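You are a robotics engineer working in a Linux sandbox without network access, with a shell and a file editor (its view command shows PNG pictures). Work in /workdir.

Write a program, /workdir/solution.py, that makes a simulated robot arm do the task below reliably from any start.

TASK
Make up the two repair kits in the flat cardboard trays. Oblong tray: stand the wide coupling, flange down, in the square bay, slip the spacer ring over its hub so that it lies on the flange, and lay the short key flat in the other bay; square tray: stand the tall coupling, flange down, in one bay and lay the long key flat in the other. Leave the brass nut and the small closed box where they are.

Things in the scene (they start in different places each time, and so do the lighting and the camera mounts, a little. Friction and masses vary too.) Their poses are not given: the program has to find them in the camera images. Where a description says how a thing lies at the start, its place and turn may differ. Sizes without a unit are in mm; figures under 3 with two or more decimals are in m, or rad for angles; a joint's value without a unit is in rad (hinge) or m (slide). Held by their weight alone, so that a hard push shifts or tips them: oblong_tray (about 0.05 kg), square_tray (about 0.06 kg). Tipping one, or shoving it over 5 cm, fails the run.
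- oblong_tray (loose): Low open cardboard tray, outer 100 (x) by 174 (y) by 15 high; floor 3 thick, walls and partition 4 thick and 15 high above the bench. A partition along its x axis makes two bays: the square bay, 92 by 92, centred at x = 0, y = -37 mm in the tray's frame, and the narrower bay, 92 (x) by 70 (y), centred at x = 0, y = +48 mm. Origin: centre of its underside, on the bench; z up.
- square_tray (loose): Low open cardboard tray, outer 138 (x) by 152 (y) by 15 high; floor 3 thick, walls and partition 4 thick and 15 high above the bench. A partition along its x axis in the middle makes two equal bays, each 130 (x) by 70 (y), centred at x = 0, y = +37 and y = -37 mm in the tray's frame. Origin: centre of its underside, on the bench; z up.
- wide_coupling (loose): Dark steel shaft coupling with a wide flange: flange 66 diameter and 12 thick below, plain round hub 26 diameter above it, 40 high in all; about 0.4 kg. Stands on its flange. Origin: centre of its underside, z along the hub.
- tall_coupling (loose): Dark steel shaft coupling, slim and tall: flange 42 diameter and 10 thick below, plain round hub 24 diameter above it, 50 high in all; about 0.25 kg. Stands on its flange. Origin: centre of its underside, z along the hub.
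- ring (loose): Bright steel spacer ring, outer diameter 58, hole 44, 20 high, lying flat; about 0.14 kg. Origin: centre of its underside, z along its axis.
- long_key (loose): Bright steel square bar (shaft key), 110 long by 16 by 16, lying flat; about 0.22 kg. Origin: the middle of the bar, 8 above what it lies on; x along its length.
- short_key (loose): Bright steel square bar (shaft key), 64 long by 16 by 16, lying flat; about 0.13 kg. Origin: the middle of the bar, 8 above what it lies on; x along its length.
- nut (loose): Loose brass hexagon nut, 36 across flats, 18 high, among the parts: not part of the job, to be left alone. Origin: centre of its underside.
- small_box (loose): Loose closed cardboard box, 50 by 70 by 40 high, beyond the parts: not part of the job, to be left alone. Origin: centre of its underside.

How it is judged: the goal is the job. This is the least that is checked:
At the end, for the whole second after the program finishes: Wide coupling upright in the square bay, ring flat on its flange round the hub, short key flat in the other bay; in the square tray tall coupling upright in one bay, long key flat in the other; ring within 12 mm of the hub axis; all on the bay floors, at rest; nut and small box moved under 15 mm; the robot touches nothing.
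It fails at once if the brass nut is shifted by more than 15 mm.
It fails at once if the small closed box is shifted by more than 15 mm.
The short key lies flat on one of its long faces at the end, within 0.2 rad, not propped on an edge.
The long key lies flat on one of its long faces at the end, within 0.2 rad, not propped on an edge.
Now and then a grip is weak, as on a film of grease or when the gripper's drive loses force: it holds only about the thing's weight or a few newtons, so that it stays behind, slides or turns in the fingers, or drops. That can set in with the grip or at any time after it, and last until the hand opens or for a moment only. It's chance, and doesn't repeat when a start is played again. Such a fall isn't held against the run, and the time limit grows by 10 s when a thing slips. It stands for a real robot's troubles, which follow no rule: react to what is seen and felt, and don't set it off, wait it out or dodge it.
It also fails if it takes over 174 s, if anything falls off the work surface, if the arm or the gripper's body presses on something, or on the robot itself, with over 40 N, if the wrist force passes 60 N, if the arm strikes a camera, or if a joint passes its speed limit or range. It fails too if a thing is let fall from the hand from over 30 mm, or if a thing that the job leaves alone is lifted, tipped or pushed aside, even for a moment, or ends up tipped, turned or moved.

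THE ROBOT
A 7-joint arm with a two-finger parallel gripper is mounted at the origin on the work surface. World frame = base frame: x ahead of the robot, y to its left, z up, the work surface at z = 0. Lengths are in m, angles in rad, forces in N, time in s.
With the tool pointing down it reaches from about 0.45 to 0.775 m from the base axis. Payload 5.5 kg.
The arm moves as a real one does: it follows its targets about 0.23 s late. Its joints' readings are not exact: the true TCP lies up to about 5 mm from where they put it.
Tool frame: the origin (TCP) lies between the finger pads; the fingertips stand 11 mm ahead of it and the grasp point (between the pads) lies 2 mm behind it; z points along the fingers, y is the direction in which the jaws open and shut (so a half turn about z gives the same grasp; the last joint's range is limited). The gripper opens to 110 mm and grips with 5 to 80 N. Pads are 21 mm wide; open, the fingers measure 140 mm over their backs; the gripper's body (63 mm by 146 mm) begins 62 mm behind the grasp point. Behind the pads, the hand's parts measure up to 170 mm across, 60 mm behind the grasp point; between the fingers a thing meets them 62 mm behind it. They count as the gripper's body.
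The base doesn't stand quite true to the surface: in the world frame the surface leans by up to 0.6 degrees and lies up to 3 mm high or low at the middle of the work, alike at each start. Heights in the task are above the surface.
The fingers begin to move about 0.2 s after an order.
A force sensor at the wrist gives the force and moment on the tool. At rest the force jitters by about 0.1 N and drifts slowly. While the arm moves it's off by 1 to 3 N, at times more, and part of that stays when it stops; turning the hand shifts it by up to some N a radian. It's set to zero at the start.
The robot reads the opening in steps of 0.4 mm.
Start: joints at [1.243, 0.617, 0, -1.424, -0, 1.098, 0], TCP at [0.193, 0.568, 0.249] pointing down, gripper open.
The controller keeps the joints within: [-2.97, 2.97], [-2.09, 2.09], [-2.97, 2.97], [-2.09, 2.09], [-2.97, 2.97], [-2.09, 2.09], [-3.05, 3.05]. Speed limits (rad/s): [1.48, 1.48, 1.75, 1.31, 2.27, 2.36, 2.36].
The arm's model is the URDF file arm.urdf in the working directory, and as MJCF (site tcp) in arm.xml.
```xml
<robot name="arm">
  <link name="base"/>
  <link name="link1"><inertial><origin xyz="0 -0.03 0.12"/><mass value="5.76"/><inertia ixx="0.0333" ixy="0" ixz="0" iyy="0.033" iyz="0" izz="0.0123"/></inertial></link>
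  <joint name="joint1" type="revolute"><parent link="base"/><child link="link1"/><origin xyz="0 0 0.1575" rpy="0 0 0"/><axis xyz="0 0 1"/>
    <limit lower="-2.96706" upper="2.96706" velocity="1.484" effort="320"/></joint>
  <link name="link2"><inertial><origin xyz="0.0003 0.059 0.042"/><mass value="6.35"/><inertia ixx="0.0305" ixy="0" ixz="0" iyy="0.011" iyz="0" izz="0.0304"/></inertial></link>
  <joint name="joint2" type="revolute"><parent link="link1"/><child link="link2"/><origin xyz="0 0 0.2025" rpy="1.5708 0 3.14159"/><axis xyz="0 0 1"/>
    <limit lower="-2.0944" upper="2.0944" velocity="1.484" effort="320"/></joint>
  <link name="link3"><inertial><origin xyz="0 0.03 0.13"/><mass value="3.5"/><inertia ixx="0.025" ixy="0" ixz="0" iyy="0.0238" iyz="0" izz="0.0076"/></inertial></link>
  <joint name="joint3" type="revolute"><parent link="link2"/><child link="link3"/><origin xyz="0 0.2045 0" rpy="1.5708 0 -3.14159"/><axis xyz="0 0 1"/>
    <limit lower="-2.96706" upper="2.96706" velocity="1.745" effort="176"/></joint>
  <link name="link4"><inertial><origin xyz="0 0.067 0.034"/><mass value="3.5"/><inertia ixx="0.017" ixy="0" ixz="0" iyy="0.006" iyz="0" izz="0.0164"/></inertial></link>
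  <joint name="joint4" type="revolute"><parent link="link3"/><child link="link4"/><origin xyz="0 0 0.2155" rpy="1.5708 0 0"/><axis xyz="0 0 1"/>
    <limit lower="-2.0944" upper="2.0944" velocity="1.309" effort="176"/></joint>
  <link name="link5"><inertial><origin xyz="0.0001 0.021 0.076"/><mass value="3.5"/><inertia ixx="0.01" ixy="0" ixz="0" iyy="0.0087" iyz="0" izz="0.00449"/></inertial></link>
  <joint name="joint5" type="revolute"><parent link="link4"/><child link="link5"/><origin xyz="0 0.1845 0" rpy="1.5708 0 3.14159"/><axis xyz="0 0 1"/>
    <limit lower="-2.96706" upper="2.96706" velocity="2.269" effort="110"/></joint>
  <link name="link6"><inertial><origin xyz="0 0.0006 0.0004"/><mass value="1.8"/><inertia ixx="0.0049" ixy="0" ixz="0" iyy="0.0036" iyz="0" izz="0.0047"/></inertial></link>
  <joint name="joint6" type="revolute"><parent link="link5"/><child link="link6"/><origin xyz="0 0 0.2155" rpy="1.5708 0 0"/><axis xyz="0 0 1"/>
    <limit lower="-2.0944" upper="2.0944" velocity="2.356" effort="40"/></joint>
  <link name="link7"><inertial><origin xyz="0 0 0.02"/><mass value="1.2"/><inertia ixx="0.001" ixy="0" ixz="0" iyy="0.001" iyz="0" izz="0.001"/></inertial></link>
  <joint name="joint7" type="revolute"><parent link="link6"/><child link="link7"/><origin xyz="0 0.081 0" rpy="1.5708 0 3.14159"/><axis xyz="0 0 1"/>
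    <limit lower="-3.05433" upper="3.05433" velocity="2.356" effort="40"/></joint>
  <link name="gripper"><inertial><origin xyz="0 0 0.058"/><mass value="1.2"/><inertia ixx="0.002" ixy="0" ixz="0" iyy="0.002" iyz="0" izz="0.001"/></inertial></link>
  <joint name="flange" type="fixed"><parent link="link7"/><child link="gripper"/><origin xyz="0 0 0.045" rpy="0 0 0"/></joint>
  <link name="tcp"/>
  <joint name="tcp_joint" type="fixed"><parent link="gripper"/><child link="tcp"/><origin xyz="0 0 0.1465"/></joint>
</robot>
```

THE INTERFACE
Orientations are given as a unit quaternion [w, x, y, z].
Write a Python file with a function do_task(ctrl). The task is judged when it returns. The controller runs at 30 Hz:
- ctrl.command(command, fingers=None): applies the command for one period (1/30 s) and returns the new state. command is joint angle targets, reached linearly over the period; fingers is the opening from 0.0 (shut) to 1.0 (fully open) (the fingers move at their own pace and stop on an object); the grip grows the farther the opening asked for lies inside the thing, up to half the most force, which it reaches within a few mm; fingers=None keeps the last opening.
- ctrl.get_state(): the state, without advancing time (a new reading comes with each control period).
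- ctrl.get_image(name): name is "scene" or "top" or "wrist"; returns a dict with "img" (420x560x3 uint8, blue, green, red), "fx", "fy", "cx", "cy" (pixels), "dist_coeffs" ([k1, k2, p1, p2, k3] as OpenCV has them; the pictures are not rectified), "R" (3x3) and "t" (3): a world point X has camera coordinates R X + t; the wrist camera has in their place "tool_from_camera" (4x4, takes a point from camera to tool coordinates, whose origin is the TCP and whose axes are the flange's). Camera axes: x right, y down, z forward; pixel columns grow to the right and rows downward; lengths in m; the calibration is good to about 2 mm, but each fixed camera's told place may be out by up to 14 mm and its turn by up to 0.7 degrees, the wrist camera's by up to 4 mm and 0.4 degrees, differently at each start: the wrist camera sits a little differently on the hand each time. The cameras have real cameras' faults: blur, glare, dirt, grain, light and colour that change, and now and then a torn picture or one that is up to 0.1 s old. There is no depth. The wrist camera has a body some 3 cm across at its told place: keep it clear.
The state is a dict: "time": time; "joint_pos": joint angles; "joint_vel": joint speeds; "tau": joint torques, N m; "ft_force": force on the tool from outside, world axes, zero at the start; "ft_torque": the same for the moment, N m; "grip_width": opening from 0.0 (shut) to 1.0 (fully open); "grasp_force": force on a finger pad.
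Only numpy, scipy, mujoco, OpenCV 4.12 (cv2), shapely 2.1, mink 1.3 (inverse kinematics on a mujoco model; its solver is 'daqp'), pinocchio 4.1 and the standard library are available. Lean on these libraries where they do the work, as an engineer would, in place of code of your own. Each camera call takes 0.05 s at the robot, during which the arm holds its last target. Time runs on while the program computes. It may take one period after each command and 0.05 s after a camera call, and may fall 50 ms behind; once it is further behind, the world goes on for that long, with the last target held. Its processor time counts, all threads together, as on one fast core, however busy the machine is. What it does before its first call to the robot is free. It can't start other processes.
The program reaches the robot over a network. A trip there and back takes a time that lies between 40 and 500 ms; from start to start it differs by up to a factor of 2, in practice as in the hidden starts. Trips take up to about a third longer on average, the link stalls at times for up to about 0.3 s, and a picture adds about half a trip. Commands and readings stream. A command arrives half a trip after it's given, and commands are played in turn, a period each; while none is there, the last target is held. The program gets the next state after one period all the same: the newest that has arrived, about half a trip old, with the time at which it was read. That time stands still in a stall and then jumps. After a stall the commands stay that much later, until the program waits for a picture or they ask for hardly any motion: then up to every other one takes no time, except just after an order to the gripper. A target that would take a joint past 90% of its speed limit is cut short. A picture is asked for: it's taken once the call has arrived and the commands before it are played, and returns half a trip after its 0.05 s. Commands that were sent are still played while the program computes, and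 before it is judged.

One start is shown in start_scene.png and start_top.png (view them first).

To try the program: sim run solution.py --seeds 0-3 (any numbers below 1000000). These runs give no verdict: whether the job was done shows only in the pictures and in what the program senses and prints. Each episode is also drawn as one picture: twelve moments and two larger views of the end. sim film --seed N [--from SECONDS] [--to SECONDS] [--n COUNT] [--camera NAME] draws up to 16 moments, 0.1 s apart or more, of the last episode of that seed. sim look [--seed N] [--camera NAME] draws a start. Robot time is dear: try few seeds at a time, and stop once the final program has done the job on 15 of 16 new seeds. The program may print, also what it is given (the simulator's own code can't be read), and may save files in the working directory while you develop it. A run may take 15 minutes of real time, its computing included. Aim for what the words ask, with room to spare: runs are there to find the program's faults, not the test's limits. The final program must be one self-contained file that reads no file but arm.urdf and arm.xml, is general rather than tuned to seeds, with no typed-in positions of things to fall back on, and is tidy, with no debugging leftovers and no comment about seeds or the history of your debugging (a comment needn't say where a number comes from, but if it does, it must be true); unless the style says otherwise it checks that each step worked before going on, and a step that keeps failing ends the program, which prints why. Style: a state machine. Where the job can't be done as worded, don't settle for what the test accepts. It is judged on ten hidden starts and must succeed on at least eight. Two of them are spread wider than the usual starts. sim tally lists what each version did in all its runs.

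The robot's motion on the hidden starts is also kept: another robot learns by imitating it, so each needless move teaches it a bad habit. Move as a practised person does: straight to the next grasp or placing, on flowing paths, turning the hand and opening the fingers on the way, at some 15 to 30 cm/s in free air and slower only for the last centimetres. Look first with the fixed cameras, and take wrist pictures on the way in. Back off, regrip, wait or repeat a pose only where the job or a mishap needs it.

View /workdir/start_scene.png

View /workdir/start_top.png

```bash
cd /workdir; ls -la; cat arm.xml; sim --help; sim run --help; sim look --help; sim film --help; nproc; python -V
```

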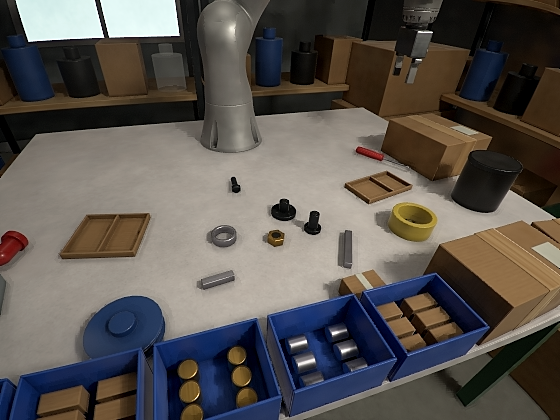

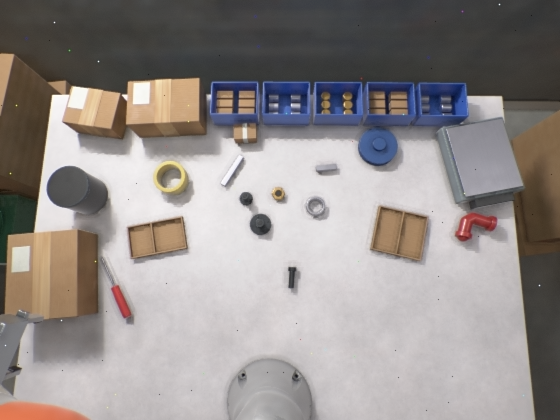

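```text
total 588
drwxr-xr-x  3 agent agent   4096 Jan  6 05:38 .
drwxr-xr-x 23 root  root    4096 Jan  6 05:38 ..
-rw-r--r--  1 agent agent   3287 Jan  1  1970 arm.urdf
-rw-r--r--  1 agent agent   2241 Jan  1  1970 arm.xml
drwxr-xr-x  2 agent agent   4096 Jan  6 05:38 pics
-rw-r--r--  1 agent agent 322178 Jan  1  1970 start_scene.png
-rw-r--r--  1 agent agent 256644 Jan  1  1970 start_top.png
<mujoco model="arm">
  <compiler angle="radian" eulerseq="XYZ"/>
  <worldbody>
    <body name="link1" pos="0 0 0.1575" euler="0 0 0">
      <joint name="joint1" axis="0 0 1" range="-2.96706 2.96706" armature="6.61"/>
      <inertial pos="0 -0.03 0.12" mass="5.76" fullinertia="0.0333 0.033 0.0123 0 0 0"/>
      <body name="link2" pos="0 0 0.2025" euler="1.5708 0 3.14159">
        <joint name="joint2" axis="0 0 1" range="-2.0944 2.0944" armature="6.61"/>
        <inertial pos="0.0003 0.059 0.042" mass="6.35" fullinertia="0.0305 0.011 0.0304 0 0 0"/>
        <body name="link3" pos="0 0.2045 0" euler="1.5708 0 -3.14159">
          <joint name="joint3" axis="0 0 1" range="-2.96706 2.96706" armature="3.13"/>
          <inertial pos="0 0.03 0.13" mass="3.5" fullinertia="0.025 0.0238 0.0076 0 0 0"/>
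          <body name="link4" pos="0 0 0.2155" euler="1.5708 0 0">
            <joint name="joint4" axis="0 0 1" range="-2.0944 2.0944" armature="3.13"/>
            <inertial pos="0 0.067 0.034" mass="3.5" fullinertia="0.017 0.006 0.0164 0 0 0"/>
            <body name="link5" pos="0 0.1845 0" euler="1.5708 0 3.14159">
              <joint name="joint5" axis="0 0 1" range="-2.96706 2.96706" armature="1.76"/>
              <inertial pos="0.0001 0.021 0.076" mass="3.5" fullinertia="0.01 0.0087 0.00449 0 0 0"/>
              <body name="link6" pos="0 0 0.2155" euler="1.5708 0 0">
                <joint name="joint6" axis="0 0 1" range="-2.0944 2.0944" armature="0.514"/>
                <inertial pos="0 0.0006 0.0004" mass="1.8" fullinertia="0.0049 0.0036 0.0047 0 0 0"/>
                <body name="link7" pos="0 0.081 0" euler="1.5708 0 3.14159">
                  <joint name="joint7" axis="0 0 1" range="-3.05433 3.05433" armature="0.504"/>
                  <inertial pos="0 0 0.02" mass="1.2" fullinertia="0.001 0.001 0.001 0 0 0"/>
                  <body name="gripper" pos="0 0 0.045" euler="0 0 0">
                    <inertial pos="0 0 0.058" mass="1.2" diaginertia="0.002 0.002 0.001"/>
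                    <site name="tcp" pos="0 0 0.1465"/>
                  </body>
                </body>
              </body>
            </body>
          </body>
        </body>
      </body>
    </body>
  </worldbody>
</mujoco>usage: sim [-h] {run,look,film,tally} ...

positional arguments:
  {run,look,film,tally}

options:
  -h, --help            show this help message and exit
usage: sim run [-h] [--seeds SEEDS] [--film] program

positional arguments:
  program

options:
  -h, --help     show this help message and exit
  --seeds SEEDS
  --film
usage: sim look [-h] [--seed SEED] [--camera CAMERA]

options:
  -h, --help       show this help message and exit
  --seed SEED
  --camera CAMERA
usage: sim film [-h] [--seed SEED] [--from START] [--to STOP] [--n N]
                [--camera CAMERA]

options:
  -h, --help       show this help message and exit
  --seed SEED
  --from START
  --to STOP
  --n N
  --camera CAMERA
4
Python 3.13.15
```

```bash
cd /workdir; for s in 0 1 2 3 4 5 6 7; do sim look --seed $s --camera top; done; sim look --seed 1 --camera wrist; sim look --seed 1; ls pics; sim tally
```

```text
picture: /workdir/pics/look_1.png
picture: /workdir/pics/look_2.png
picture: /workdir/pics/look_3.png
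picture: /workdir/pics/look_4.png
picture: /workdir/pics/look_5.png
picture: /workdir/pics/look_6.png
picture: /workdir/pics/look_7.png
picture: /workdir/pics/look_8.png
picture: /workdir/pics/look_9.png
picture: /workdir/pics/look_10.png
look_1.png
look_10.png
look_2.png
look_3.png
look_4.png
look_5.png
look_6.png
look_7.png
look_8.png
look_9.png
no runs yet
```

```bash
cd /workdir; python -c "
import cv2,numpy as np
I=[cv2.imread(f'pics/look_{i}.png') for i in range(1,11)]
print([i.shape for i in I])
cv2.imwrite('m.png',np.vstack([np.hstack(I[0:3]),np.hstack(I[3:6]),np.hstack(I[6:9])]))
"
```

View /workdir/m.png

```text
[(420, 560, 3), (420, 560, 3), (420, 560, 3), (420, 560, 3), (420, 560, 3), (420, 560, 3), (420, 560, 3), (420, 560, 3), (420, 560, 3), (420, 560, 3)]
```

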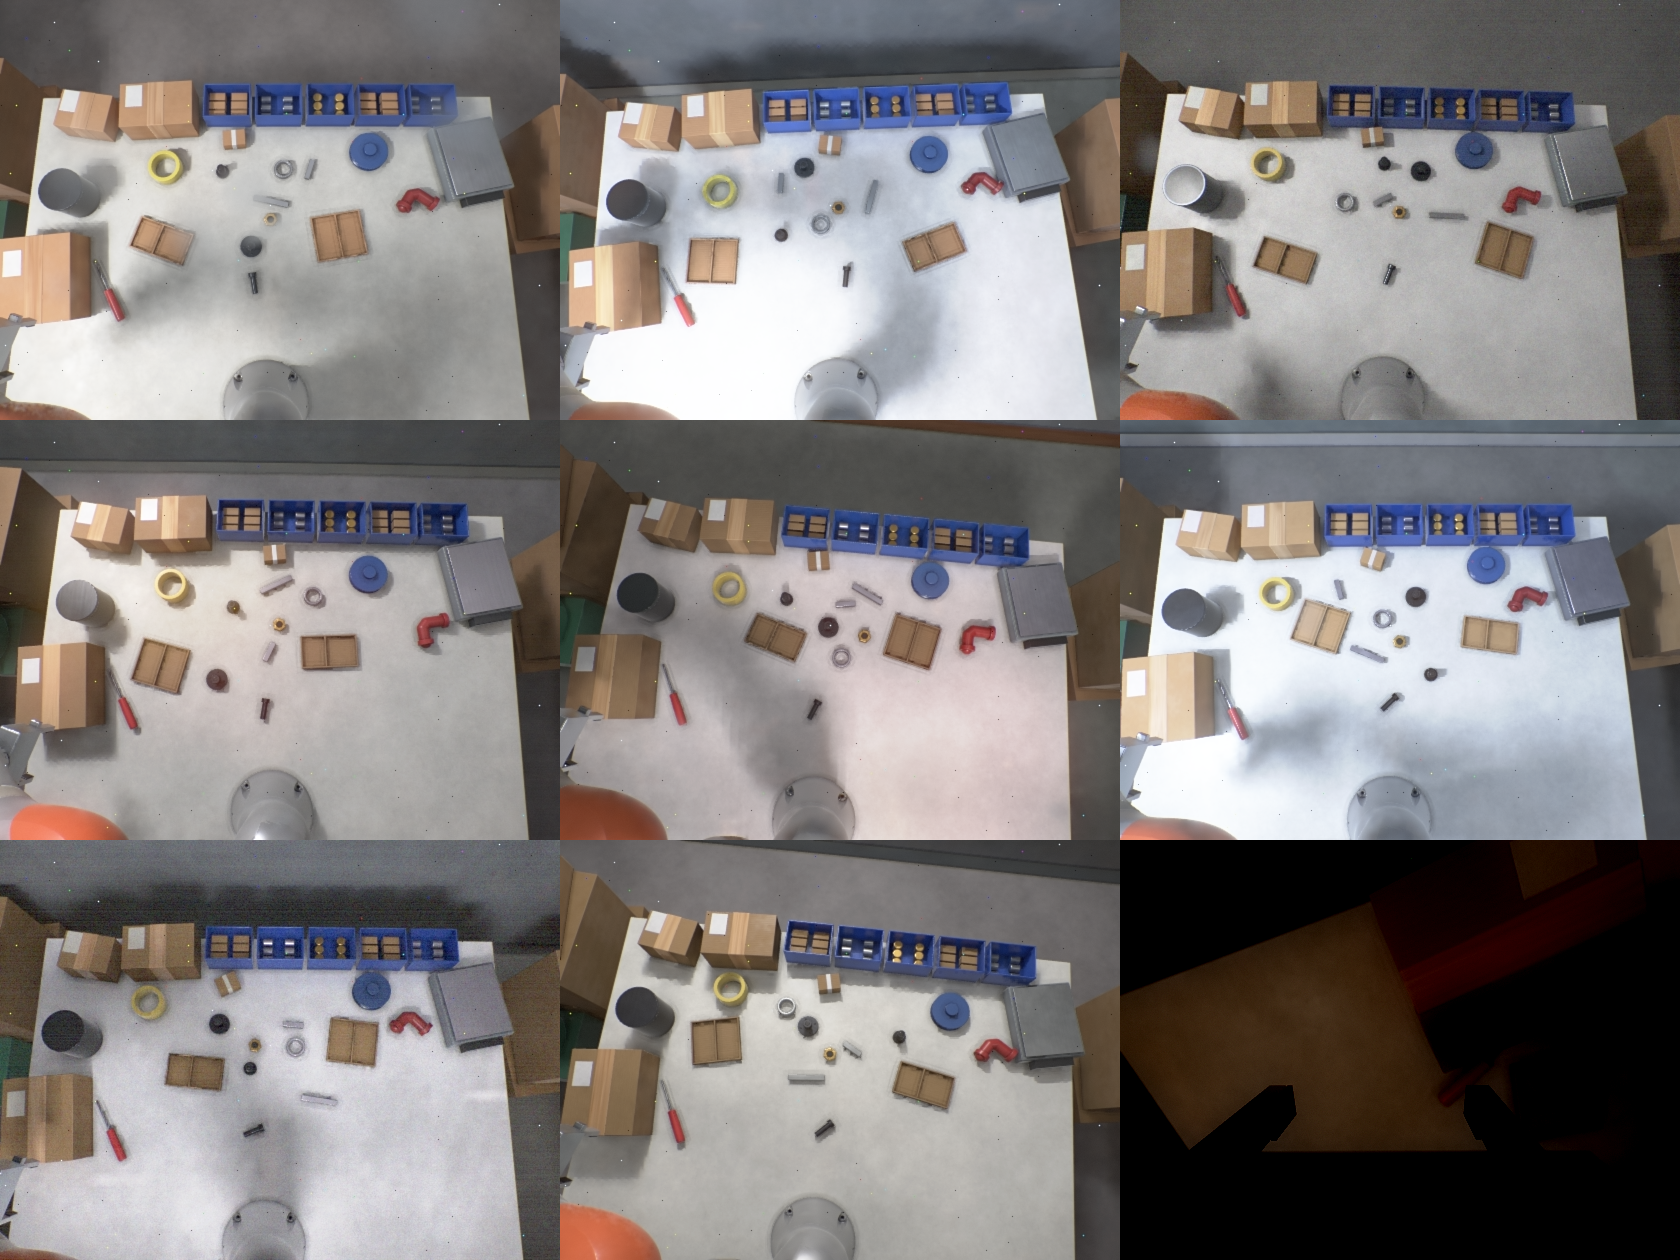

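```bash
cd /workdir; mkdir -p data; cat > cap0.py <<'E'
import numpy as np, pickle, time, os
def do_task(ctrl):
    out={}
    for n in ['top','scene','wrist']:
        s=ctrl.get_state(); im=ctrl.get_image(n); out[n]=im
        print(n,s['time'],ctrl.get_state()['time'],{k:v for k,v in im.items() if k!='img'})
    print(ctrl.get_state(), os.getcwd(), [a for a in dir(ctrl)])
    pickle.dump(out,open('data/first.pkl','wb'))
E
time sim run cap0.py --seeds 0; ls data pics
```

```text
seed 0: ran (2.05 s)
  peaks (forces smoothed over 0.04 s; joint_speed as a share of its limit): {'wrist_N': 0.03, 'joint_speed': 0.0}
  printed:
    top 0.0 0.1833 {'fx': 380.6775, 'fy': 380.1525, 'cx': 277.79375, 'cy': 209.64, 'dist_coeffs': array([-0.05533,  0.06123, -0.00026,  0.00124, -0.02078]), 'R': array([[-0.01294464, -0.99989593,  0.00636956],
           [-0.98264428,  0.01154191, -0.18514049],
           [ 0.1850477 , -0.00865559, -0.98269142]]), 't': array([-0.02985719,  0.56247476,  1.07831812])}
    scene 0.1833 0.4333 {'fx': 284.7075, 'fy': 283.535, 'cx': 263.12875, 'cy': 215.7475, 'dist_coeffs': array([ 0.023, -0.038,  0.   ,  0.   ,  0.   ]), 'R': array([[ 0.2995381 ,  0.9540836 ,  0.00118565],
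           [ 0.60460627, -0.18885677, -0.77381159],
           [-0.73805703,  0.2325029 , -0.63341473]]), 't': array([-0.14136939, -0.30421925,  1.14841889])}
    wrist 0.4333 0.6833 {'fx': 234.94916666666668, 'fy': 234.94916666666668, 'cx': 279.5, 'cy': 209.5, 'dist_coeffs': array([0., 0., 0., 0., 0.]), 'tool_from_camera': array([[ 4.44946426e-05,  9.59159239e-01,  2.82866668e-01,
            -7.24802118e-02],
           [-9.99999975e-01,  1.04552704e-04, -1.97223839e-04,
            -1.04256511e-02],
           [-2.18743542e-04, -2.82866653e-01,  9.59159220e-01,
            -1.25046289e-01],
           [ 0.00000000e+00,  0.00000000e+00,  0.00000000e+00,
             1.00000000e+00]])}
    {'time': 0.6833, 'joint_pos': array([ 1.24299099e+00,  6.17297541e-01, -1.83615542e-05, -1.42439410e+00,
            1.33405024e-05,  1.09829234e+00,  2.53953378e-06]), 'joint_vel': array([-4.17322826e-05,  2.78042209e-04, -3.35692845e-04,  9.14550892e-05,
           -9.53039514e-04,  5.30673142e-04, -7.72769610e-04]), 'tau': array([-3.49720926e-01, -6.00991256e+01, -6.82112639e-01,  2.47967365e+01,
           -6.63275606e-01,  2.22517405e-02,  1.59740366e-02]), 'ft_force': array([-0.02940249, -0.04904385,  0.04485775]), 'ft_torque': array([-0.00777159, -0.00263206, -0.00231219]), 'grasp_force': 0.0, 'grip_width': 1.0007239819004525} /workdir ['Unreachable', '__class__', '__delattr__', '__dict__', '__dir__', '__doc__', '__eq__', '__format__', '__ge__', '__getattribute__', '__getstate__', '__gt__', '__hash__', '__init__', '__init_subclass__', '__le__', '__lt__', '__module__', '__ne__', '__new__', '__reduce__', '__reduce_ex__', '__repr__', '__setattr__', '__sizeof__', '__str__', '__subclasshook__', '__weakref__', 'command', 'get_image', 'get_state']
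1 run
data:
first.pkl

pics:
look_1.png
look_10.png
look_2.png
look_3.png
look_4.png
look_5.png
look_6.png
look_7.png
look_8.png
look_9.png

real	0m2.385s
user	0m0.022s
sys	0m0.004s
```

```bash
cd /workdir; cat > cap1.py <<'E'
import numpy as np, pickle, time, os, glob
def do_task(ctrl):
    out={n:ctrl.get_image(n) for n in ['top','scene']}
    out['top2']=ctrl.get_image('top')
    print(ctrl.get_state()['time'])
    pickle.dump(out,open('data/fix_%d.pkl'%int(abs(out['top']['t'][0])*1e7),'wb'))
    print(int(abs(out['top']['t'][0])*1e7))
E
sim run cap1.py --seeds 0-23 | grep -v peaks | tr '\n' ' ' | tee data/cap1.log; ls data | wc -l
python - <<'E'
import mujoco,numpy as np
m=mujoco.MjModel.from_xml_path('arm.xml');d=mujoco.MjData(m)
d.qpos[:]=[1.243,0.617,0,-1.424,0,1.098,0];mujoco.mj_forward(m,d);print(d.site_xpos,d.site_xmat.reshape(3,3))
E
```

```text
seed 0: ran (2.05 s)   printed:     0.6833     298571 seed 1: ran (2.12 s)   printed:     0.7417     106957 seed 2: ran (2.29 s)   printed:     0.9     417286 seed 3: ran (2.25 s)   printed:     0.8667     284842 seed 4: ran (2.07 s)   printed:     0.7083     638177 seed 5: ran (2.13 s)   printed:     0.7583     224094 seed 6: ran (2.1 s)   printed:     0.7333     489672 seed 7: ran (2.17 s)   printed:     0.7917     779783 seed 8: ran (2.16 s)   printed:     0.7833     605459 seed 9: ran (1.92 s)   printed:     0.575     31230 seed 10: ran (2.02 s)   printed:     0.6667     503345 seed 11: ran (2.04 s)   printed:     0.675     115065 seed 12: ran (2.12 s)   printed:     0.7417     283994 seed 13: ran (2.31 s)   printed:     0.9167     104618 seed 14: ran (2.16 s)   printed:     0.7833     392927 seed 15: ran (2.01 s)   printed:     0.65     170209 seed 16: ran (2.12 s)   printed:     0.7417     833093 seed 17: ran (2.19 s)   printed:     0.8083     91217 seed 18: ran (2.0 s)   printed:     0.6417     215384 seed 19: ran (1.99 s)   printed:     0.6333     299884 seed 20: ran (2.13 s)   printed:     0.7583     538761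 seed 21: ran (2.07 s)   printed:     0.7083     225292 seed 22: ran (1.99 s)   printed:     0.6333     527722 seed 23: ran (1.97 s)   printed:     0.6083     425487 24 run 26
[[0.19327288 0.56833999 0.2488315 ]] [[-3.21956745e-01 -9.46754013e-01  8.32001029e-04]
 [-9.46750836e-01  3.21957820e-01  2.45272569e-03]
 [-2.58999713e-03  1.97391162e-06 -9.99996646e-01]]
```

```bash
cd /workdir; python - <<'E'
import re,os
t=open('data/cap1.log').read()
for s,i in re.findall(r'seed (\d+): ran \S+ s\)\s+printed:\s+\S+\s+(\d+)',t): os.rename(f'data/fix_{i}.pkl',f'data/f{s}.pkl')
E
cat > util.py <<'E'
import cv2,numpy as np,pickle
def ortho(im,x0,x1,y0,y1,res,z=0):
    X,Y=np.meshgrid(np.arange(x1,x0,-res),np.arange(y1,y0,-res),indexing='ij')
    P=np.stack([X,Y,X*0+z],-1).reshape(-1,3)
    K=np.array([[im['fx'],0,im['cx']],[0,im['fy'],im['cy']],[0,0,1]])
    uv=cv2.projectPoints(P,cv2.Rodrigues(im['R'])[0],im['t'],K,im['dist_coeffs'])[0].reshape(*X.shape,2).astype('f4')
    return cv2.remap(im['img'],uv[...,0],uv[...,1],cv2.INTER_CUBIC)
def mont(L,n):
    L=list(L)
    while len(L)%n: L.append(L[0]*0)
    return np.vstack([np.hstack(L[i:i+n]) for i in range(0,len(L),n)])
E
python - <<'E'
from util import *
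D=[pickle.load(open(f'data/f{s}.pkl','rb')) for s in range(24)]
for d in D[:4]:
  for c in('top','scene'): print(c,-d[c]['R'].T@d[c]['t'])
cv2.imwrite('m.png',mont([ortho(d['top'],.35,.85,-.55,.55,.002) for d in D[:18]],3))
cv2.imwrite('m2.png',mont([ortho(d['scene'],.35,.85,-.55,.55,.002) for d in D[:18]],3))
E
```

View /workdir/m.png

View /workdir/m2.png

```text
top [ 0.35278582 -0.02701264  1.16398099]
scene [ 1.07387702 -0.18958637  0.49218468]
top [ 0.32550034 -0.01334316  1.17882968]
scene [ 1.07977409 -0.20890326  0.44620134]
top [ 3.44052684e-01 -1.39965056e-04  1.19286479e+00]
scene [ 1.09044892 -0.17709969  0.46982743]
top [ 0.35614545 -0.01644426  1.19207853]
scene [ 1.09229044 -0.19072386  0.47173826]
```

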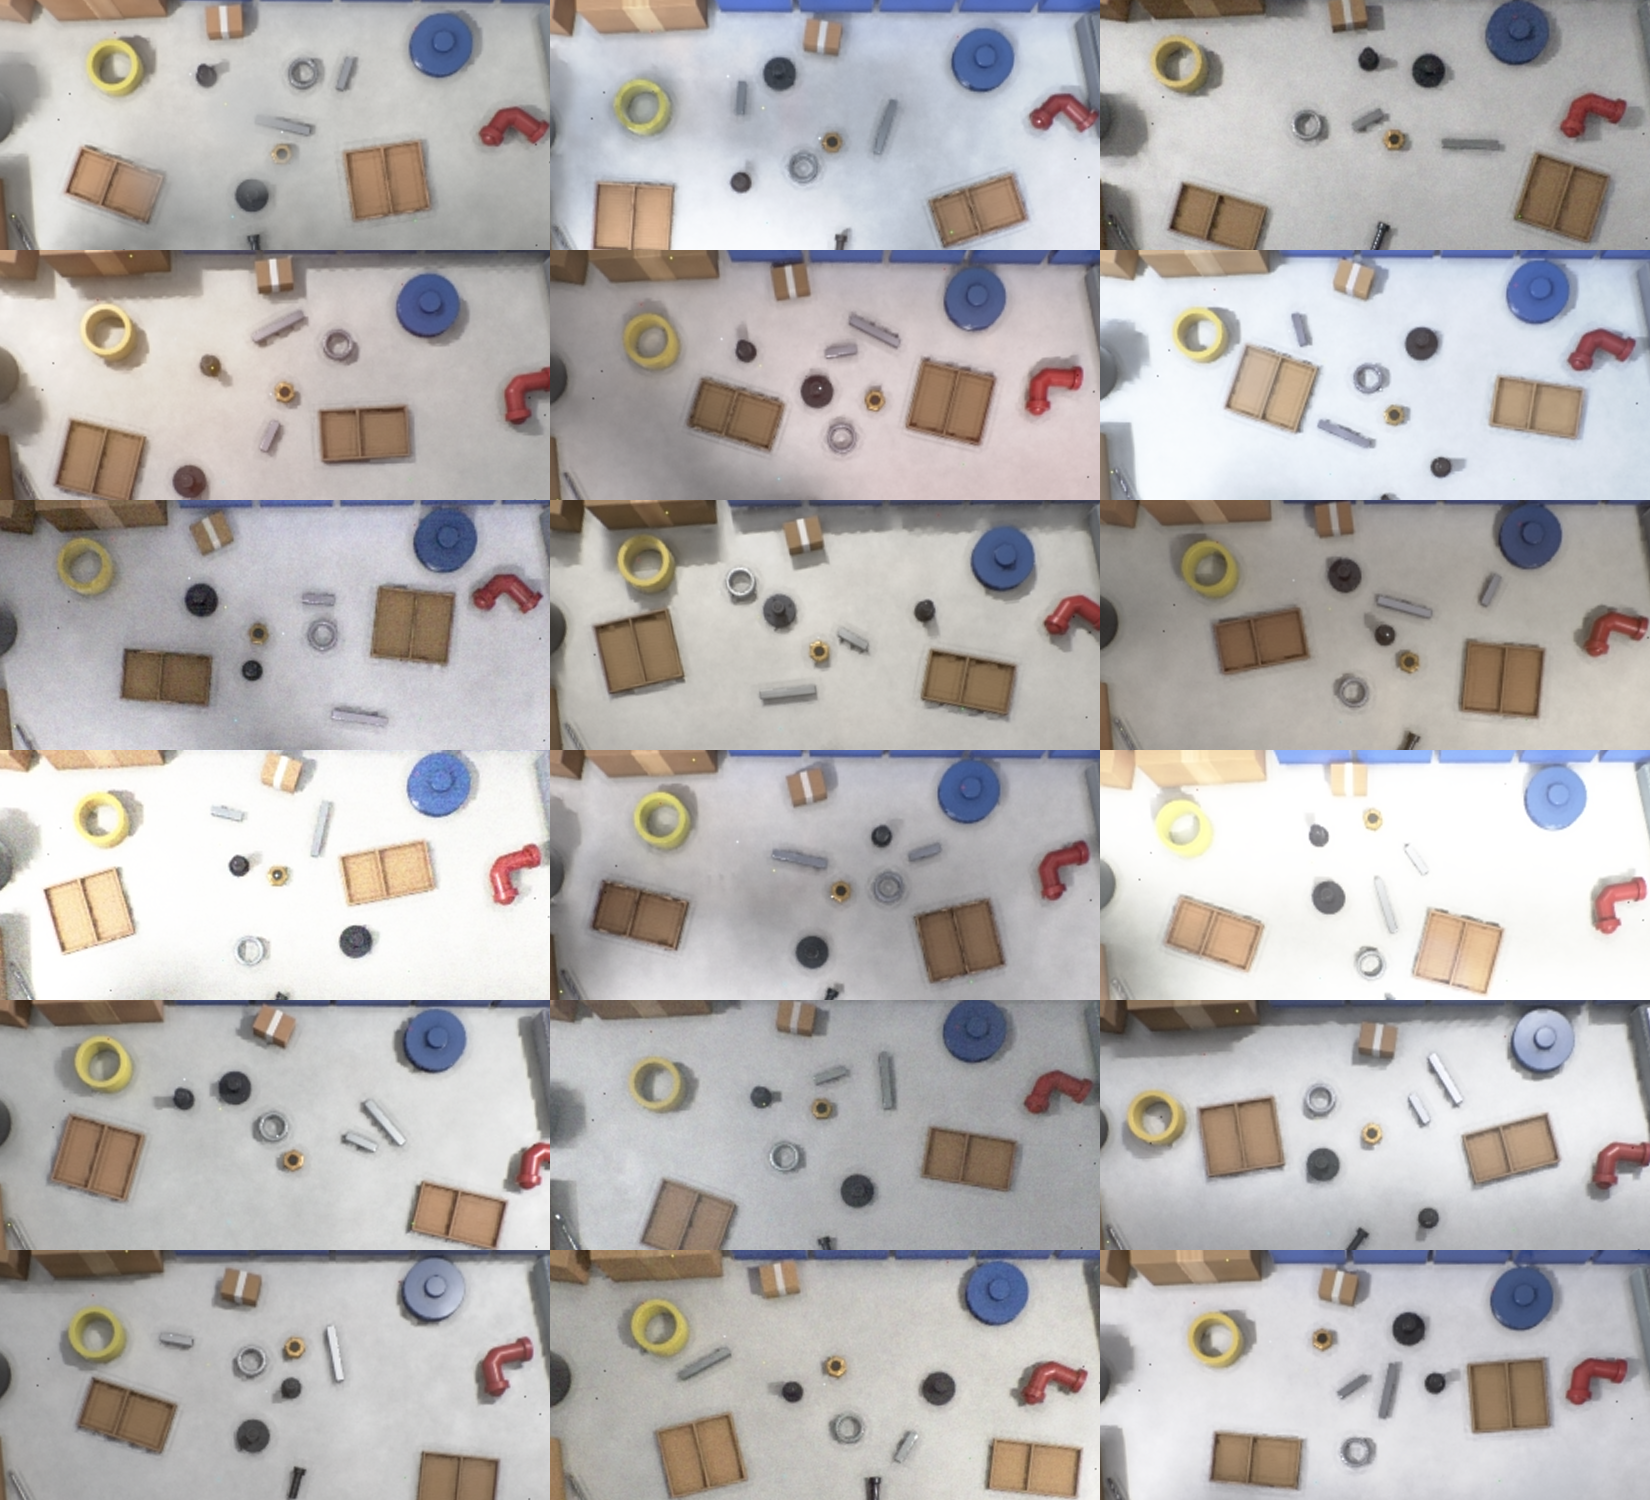

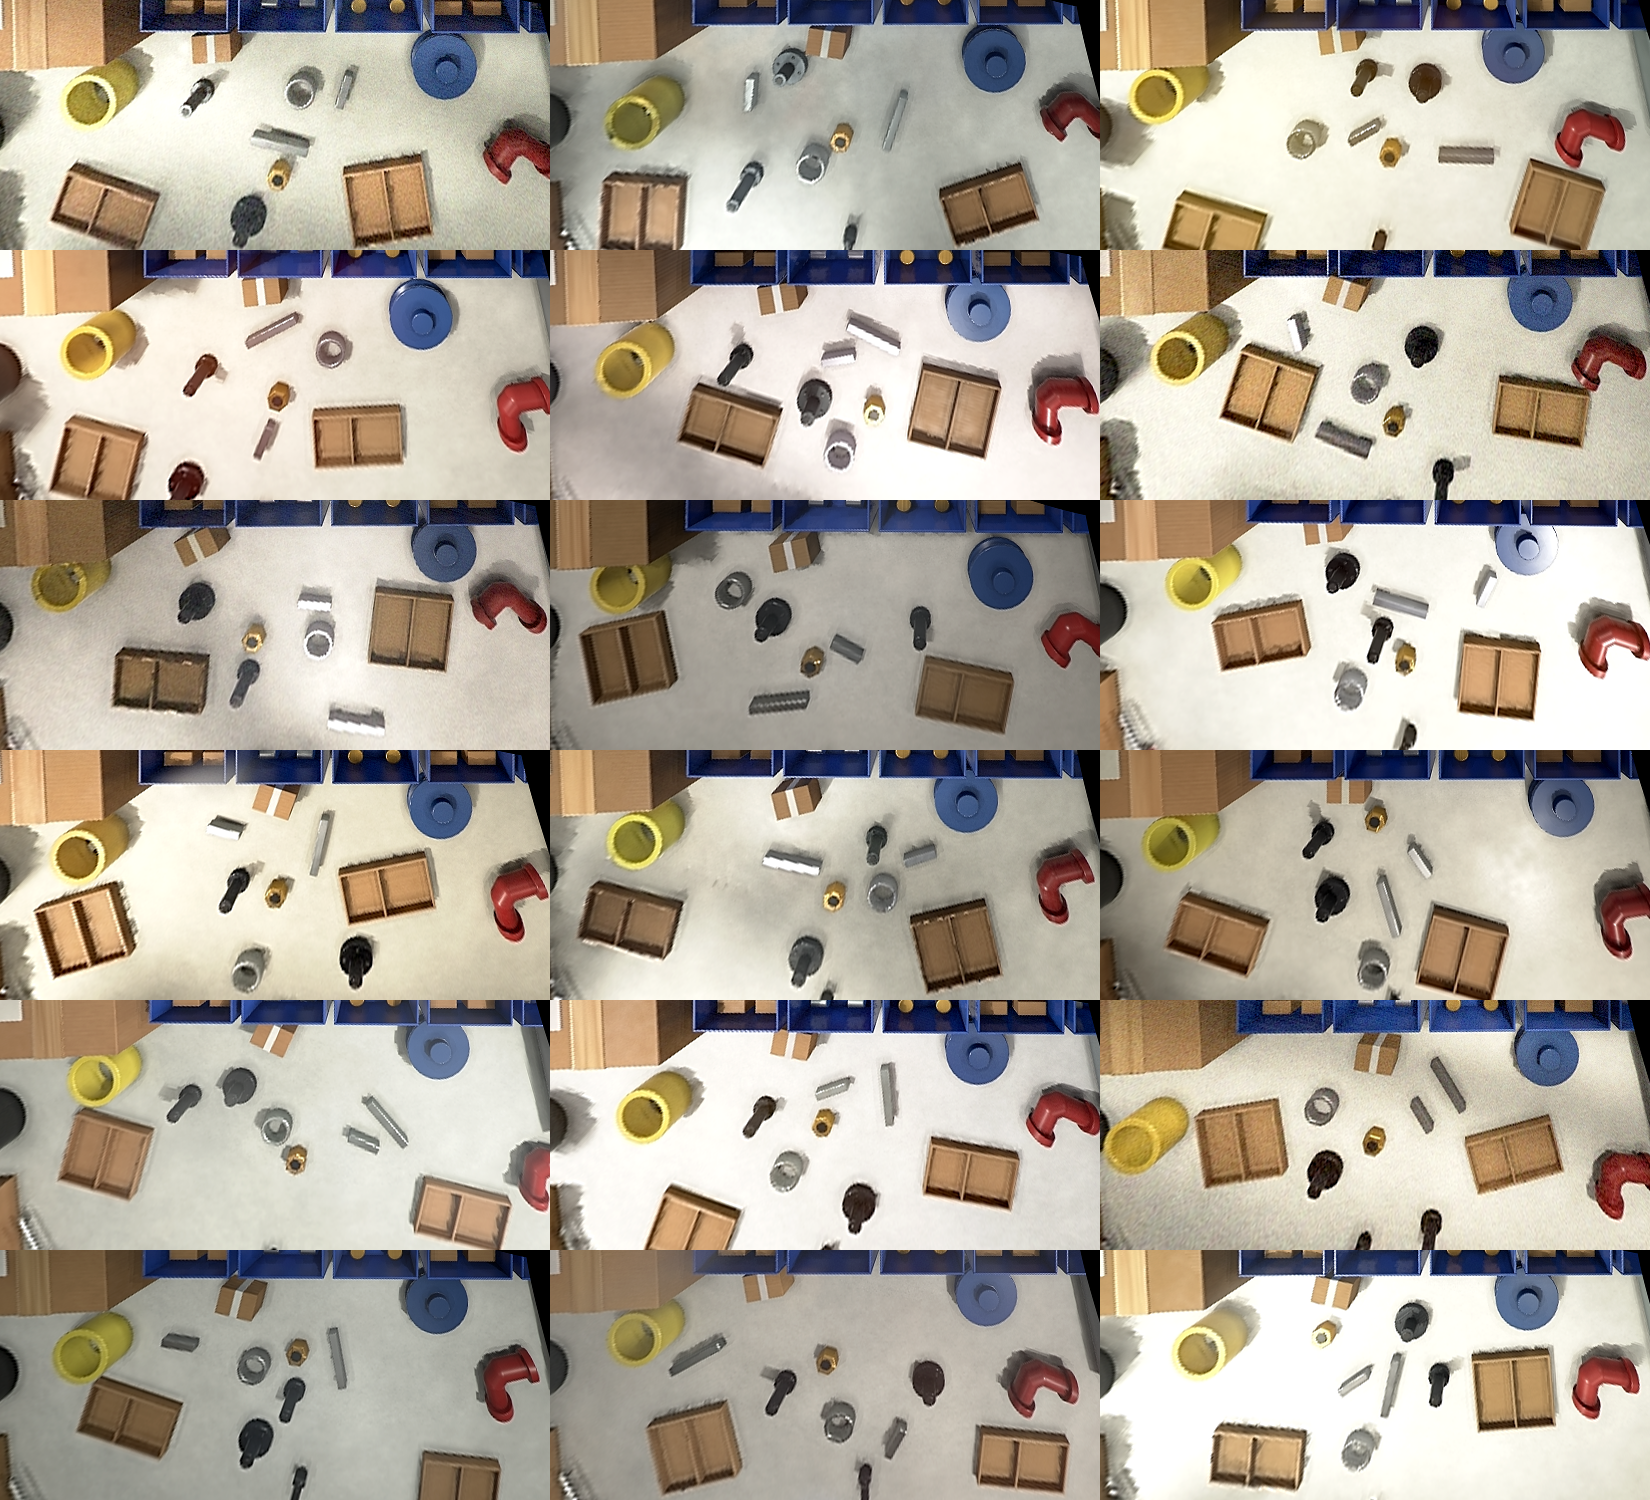

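```bash
cd /workdir; cat > cap2.py <<'E'
import numpy as np, pickle, mujoco, mink
m=mujoco.MjModel.from_xml_path('arm.xml');d=mujoco.MjData(m)
def fk(q):
    d.qpos[:]=q;mujoco.mj_kinematics(m,d);T=np.eye(4);T[:3,:3]=d.site_xmat[0].reshape(3,3);T[:3,3]=d.site_xpos[0];return T
def Rz(a): c,s=np.cos(a),np.sin(a); return np.array([[-c,-s,0],[-s,c,0],[0,0,-1.]])
def do_task(ctrl):
    cfg=mink.Configuration(m); s=ctrl.get_state(); cfg.update(s['joint_pos'])
    ft=mink.FrameTask('tcp','site',1.,1.); pt=mink.PostureTask(m,cost=[0,0,.03,0,0,0,0]); pt.set_target(np.zeros(7))
    log=[];pics=[]
    cur=np.r_[fk(s['joint_pos'])[:3,3],1.243]
    def cmd(p,f=None):
        ft.set_target(mink.SE3.from_rotation_and_translation(mink.SO3.from_matrix(Rz(p[3])),p[:3]))
        for _ in range(3): cfg.integrate_inplace(mink.solve_ik(cfg,[ft,pt],1,'daqp',1e-6),1)
        s=ctrl.command(cfg.q.copy(),f); log.append(dict(s,cmd=p.copy(),q=cfg.q.copy(),p=fk(s['joint_pos'])[:3,3])); return s
    def go(p,f=None,v=.2):
        nonlocal cur
        p=np.array(p,float);n=int(30*max(.6,np.linalg.norm((p-cur)[:3])/v,abs(p[3]-cur[3])))
        for i in range(1,n+1):
            u=i/n;cmd(cur+(p-cur)*u**3*(10-15*u+6*u*u),f)
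        cur=p
    def pic(w=8,n='wrist'):
        for _ in range(w):cmd(cur)
        s0=ctrl.get_state();im=ctrl.get_image(n);s=ctrl.get_state();im['T']=fk(s['joint_pos']);im['s']=s;im['s0']=s0;im['cur']=cur.copy();pics.append(im)
    def touch(x,y):
        nonlocal cur
        go([x,y,.1,cur[3]],0.);go([x,y,.025,cur[3]],0.)
        for _ in range(12):s=cmd(cur)
        f0=s['ft_force'][2]
        while s['ft_force'][2]-f0<4 and cur[2]>-.005:
            cur=cur-[0,0,.008/30,0];s=cmd(cur)
        z1=fk(s['joint_pos'])[2,3]
        for _ in range(15):s=cmd(cur)
        print('touch',x,y,'cmd',cur[2],'first',z1,'meas',fk(s['joint_pos'])[:3,3],'F',s['ft_force'],f0)
        go([x,y,.1,cur[3]])
    go([.40,.42,.25,.8]);pic()
    go([.48,.32,.13,.3]);pic()
    go([.48,.32,.09,.3],.5);pic()
    go([.46,.046,.12,0],.5);pic()
    go([.70,.138,.12,0],.5);pic()
    go([.70,-.056,.10,0],.8);pic()
    go([.70,-.14,.08,0],.4);pic()
    go([.60,-.02,.08,1.4],.4);pic()
    go([.60,-.02,.2,0],1);pic()
    go([.49,-.224,.10,0],0);pic()
    pic(0,'top');pic(0,'scene')
    touch(.62,-.25);touch(.45,-.07);touch(.6,.17);touch(.74,.04)
    pickle.dump((log,pics),open('data/w0.pkl','wb'))
E
sim run cap2.py --seeds 0; python - <<'E'
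from util import *
log,pics=pickle.load(open('data/w0.pkl','rb'))
cv2.imwrite('m.png',mont([p['img'] for p in pics],3))
for p in pics: print(p['cur'],(p['T'][:3,3]-p['cur'][:3]).round(4),p['s0']['time'],p['s']['time'],p['s']['grip_width'])
E
```

View /workdir/m.png

```text
seed 0: stopped at 20.20 s: the force at the wrist passed 60 N (20.2 s)
  peaks (forces smoothed over 0.04 s; joint_speed as a share of its limit): {'wrist_N': 60.4, 'joint_speed': 0.89}
seed 0 drawn, picture: /workdir/pics/film_26_0.png
1 run
Traceback (most recent call last):
  File "<stdin>", line 2, in <module>
FileNotFoundError: [Errno 2] No such file or directory: 'data/w0.pkl'
```

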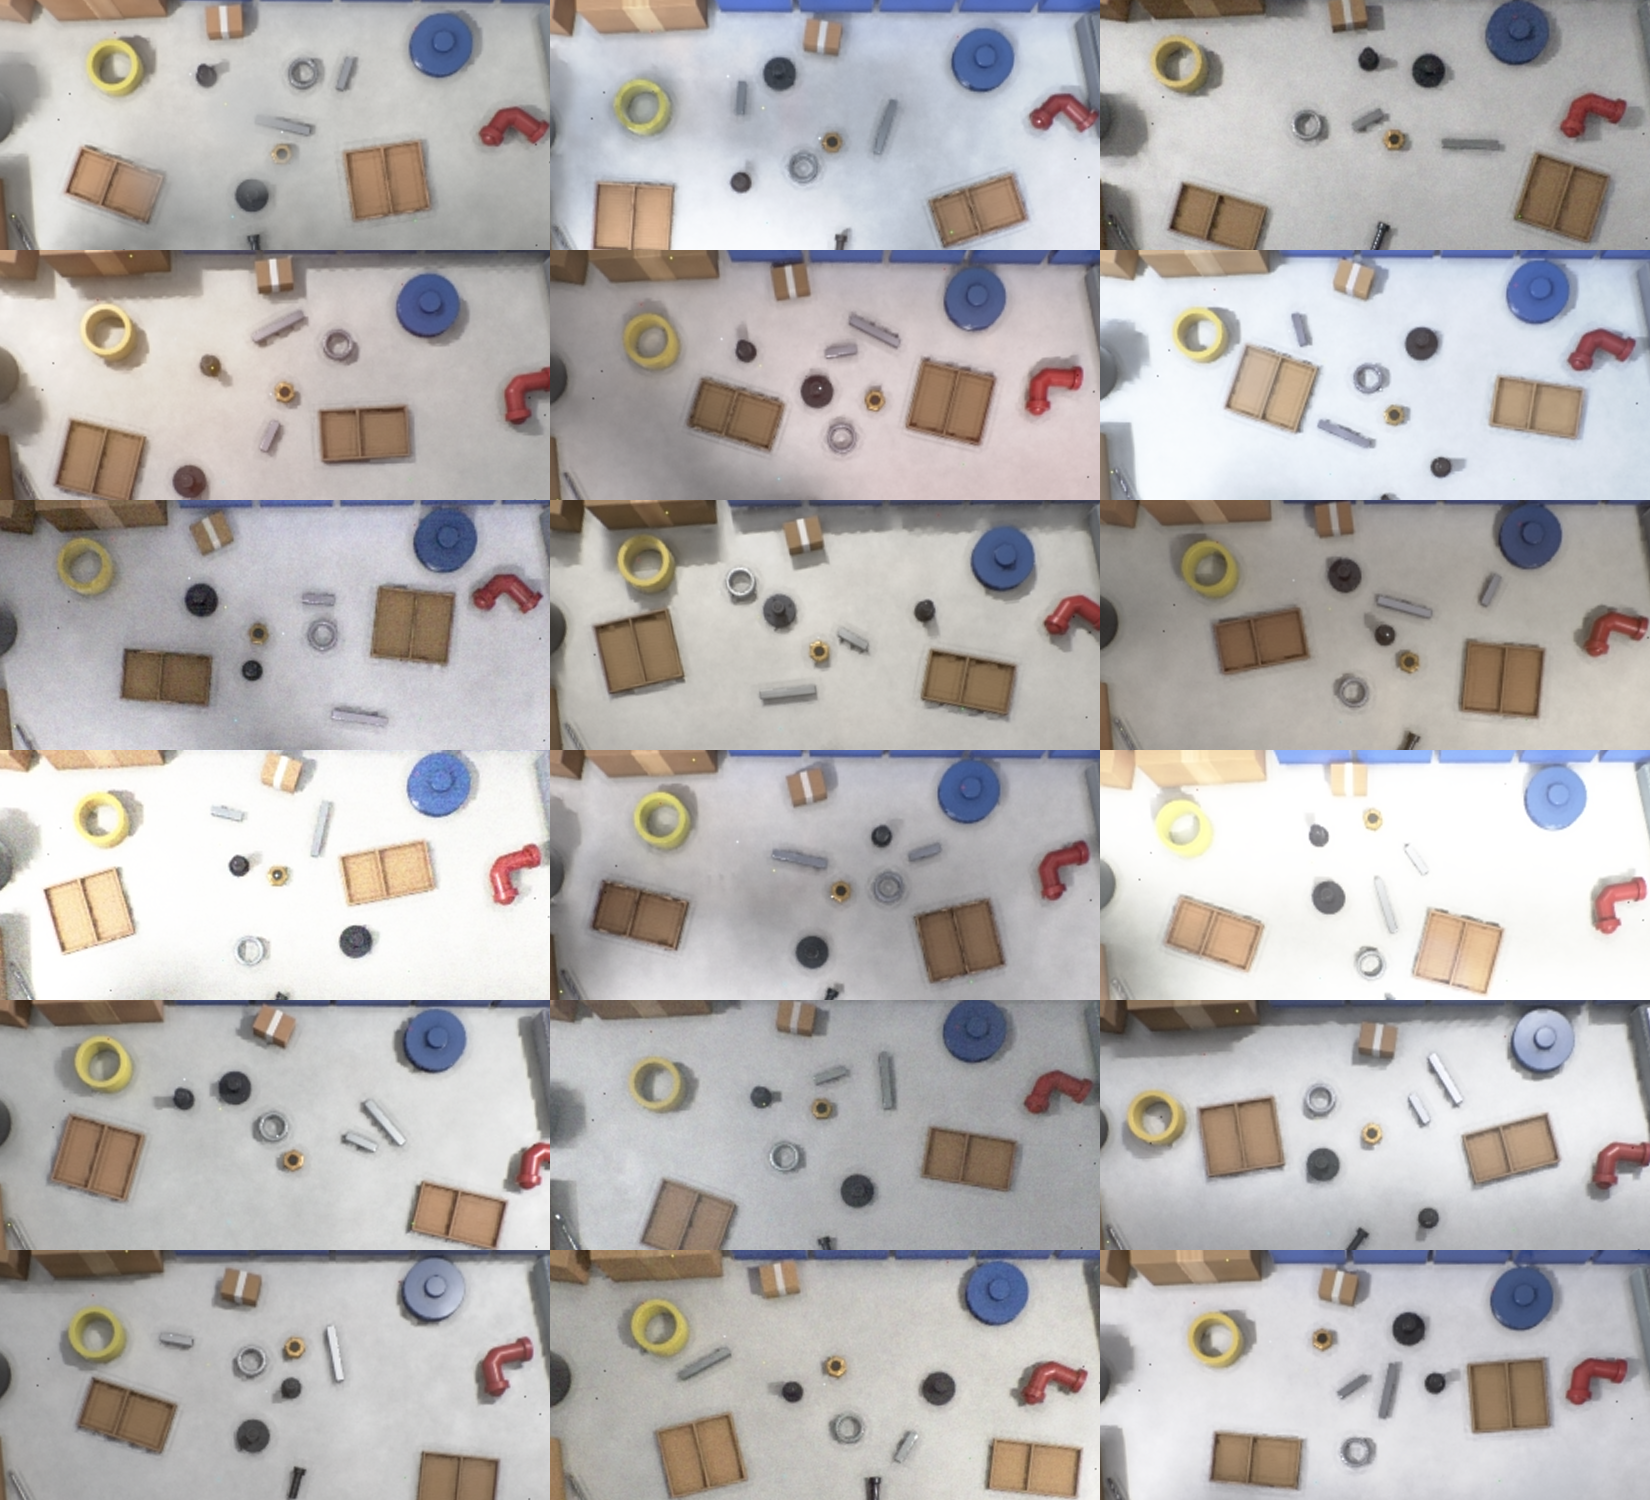

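View /workdir/pics/film_26_0.png

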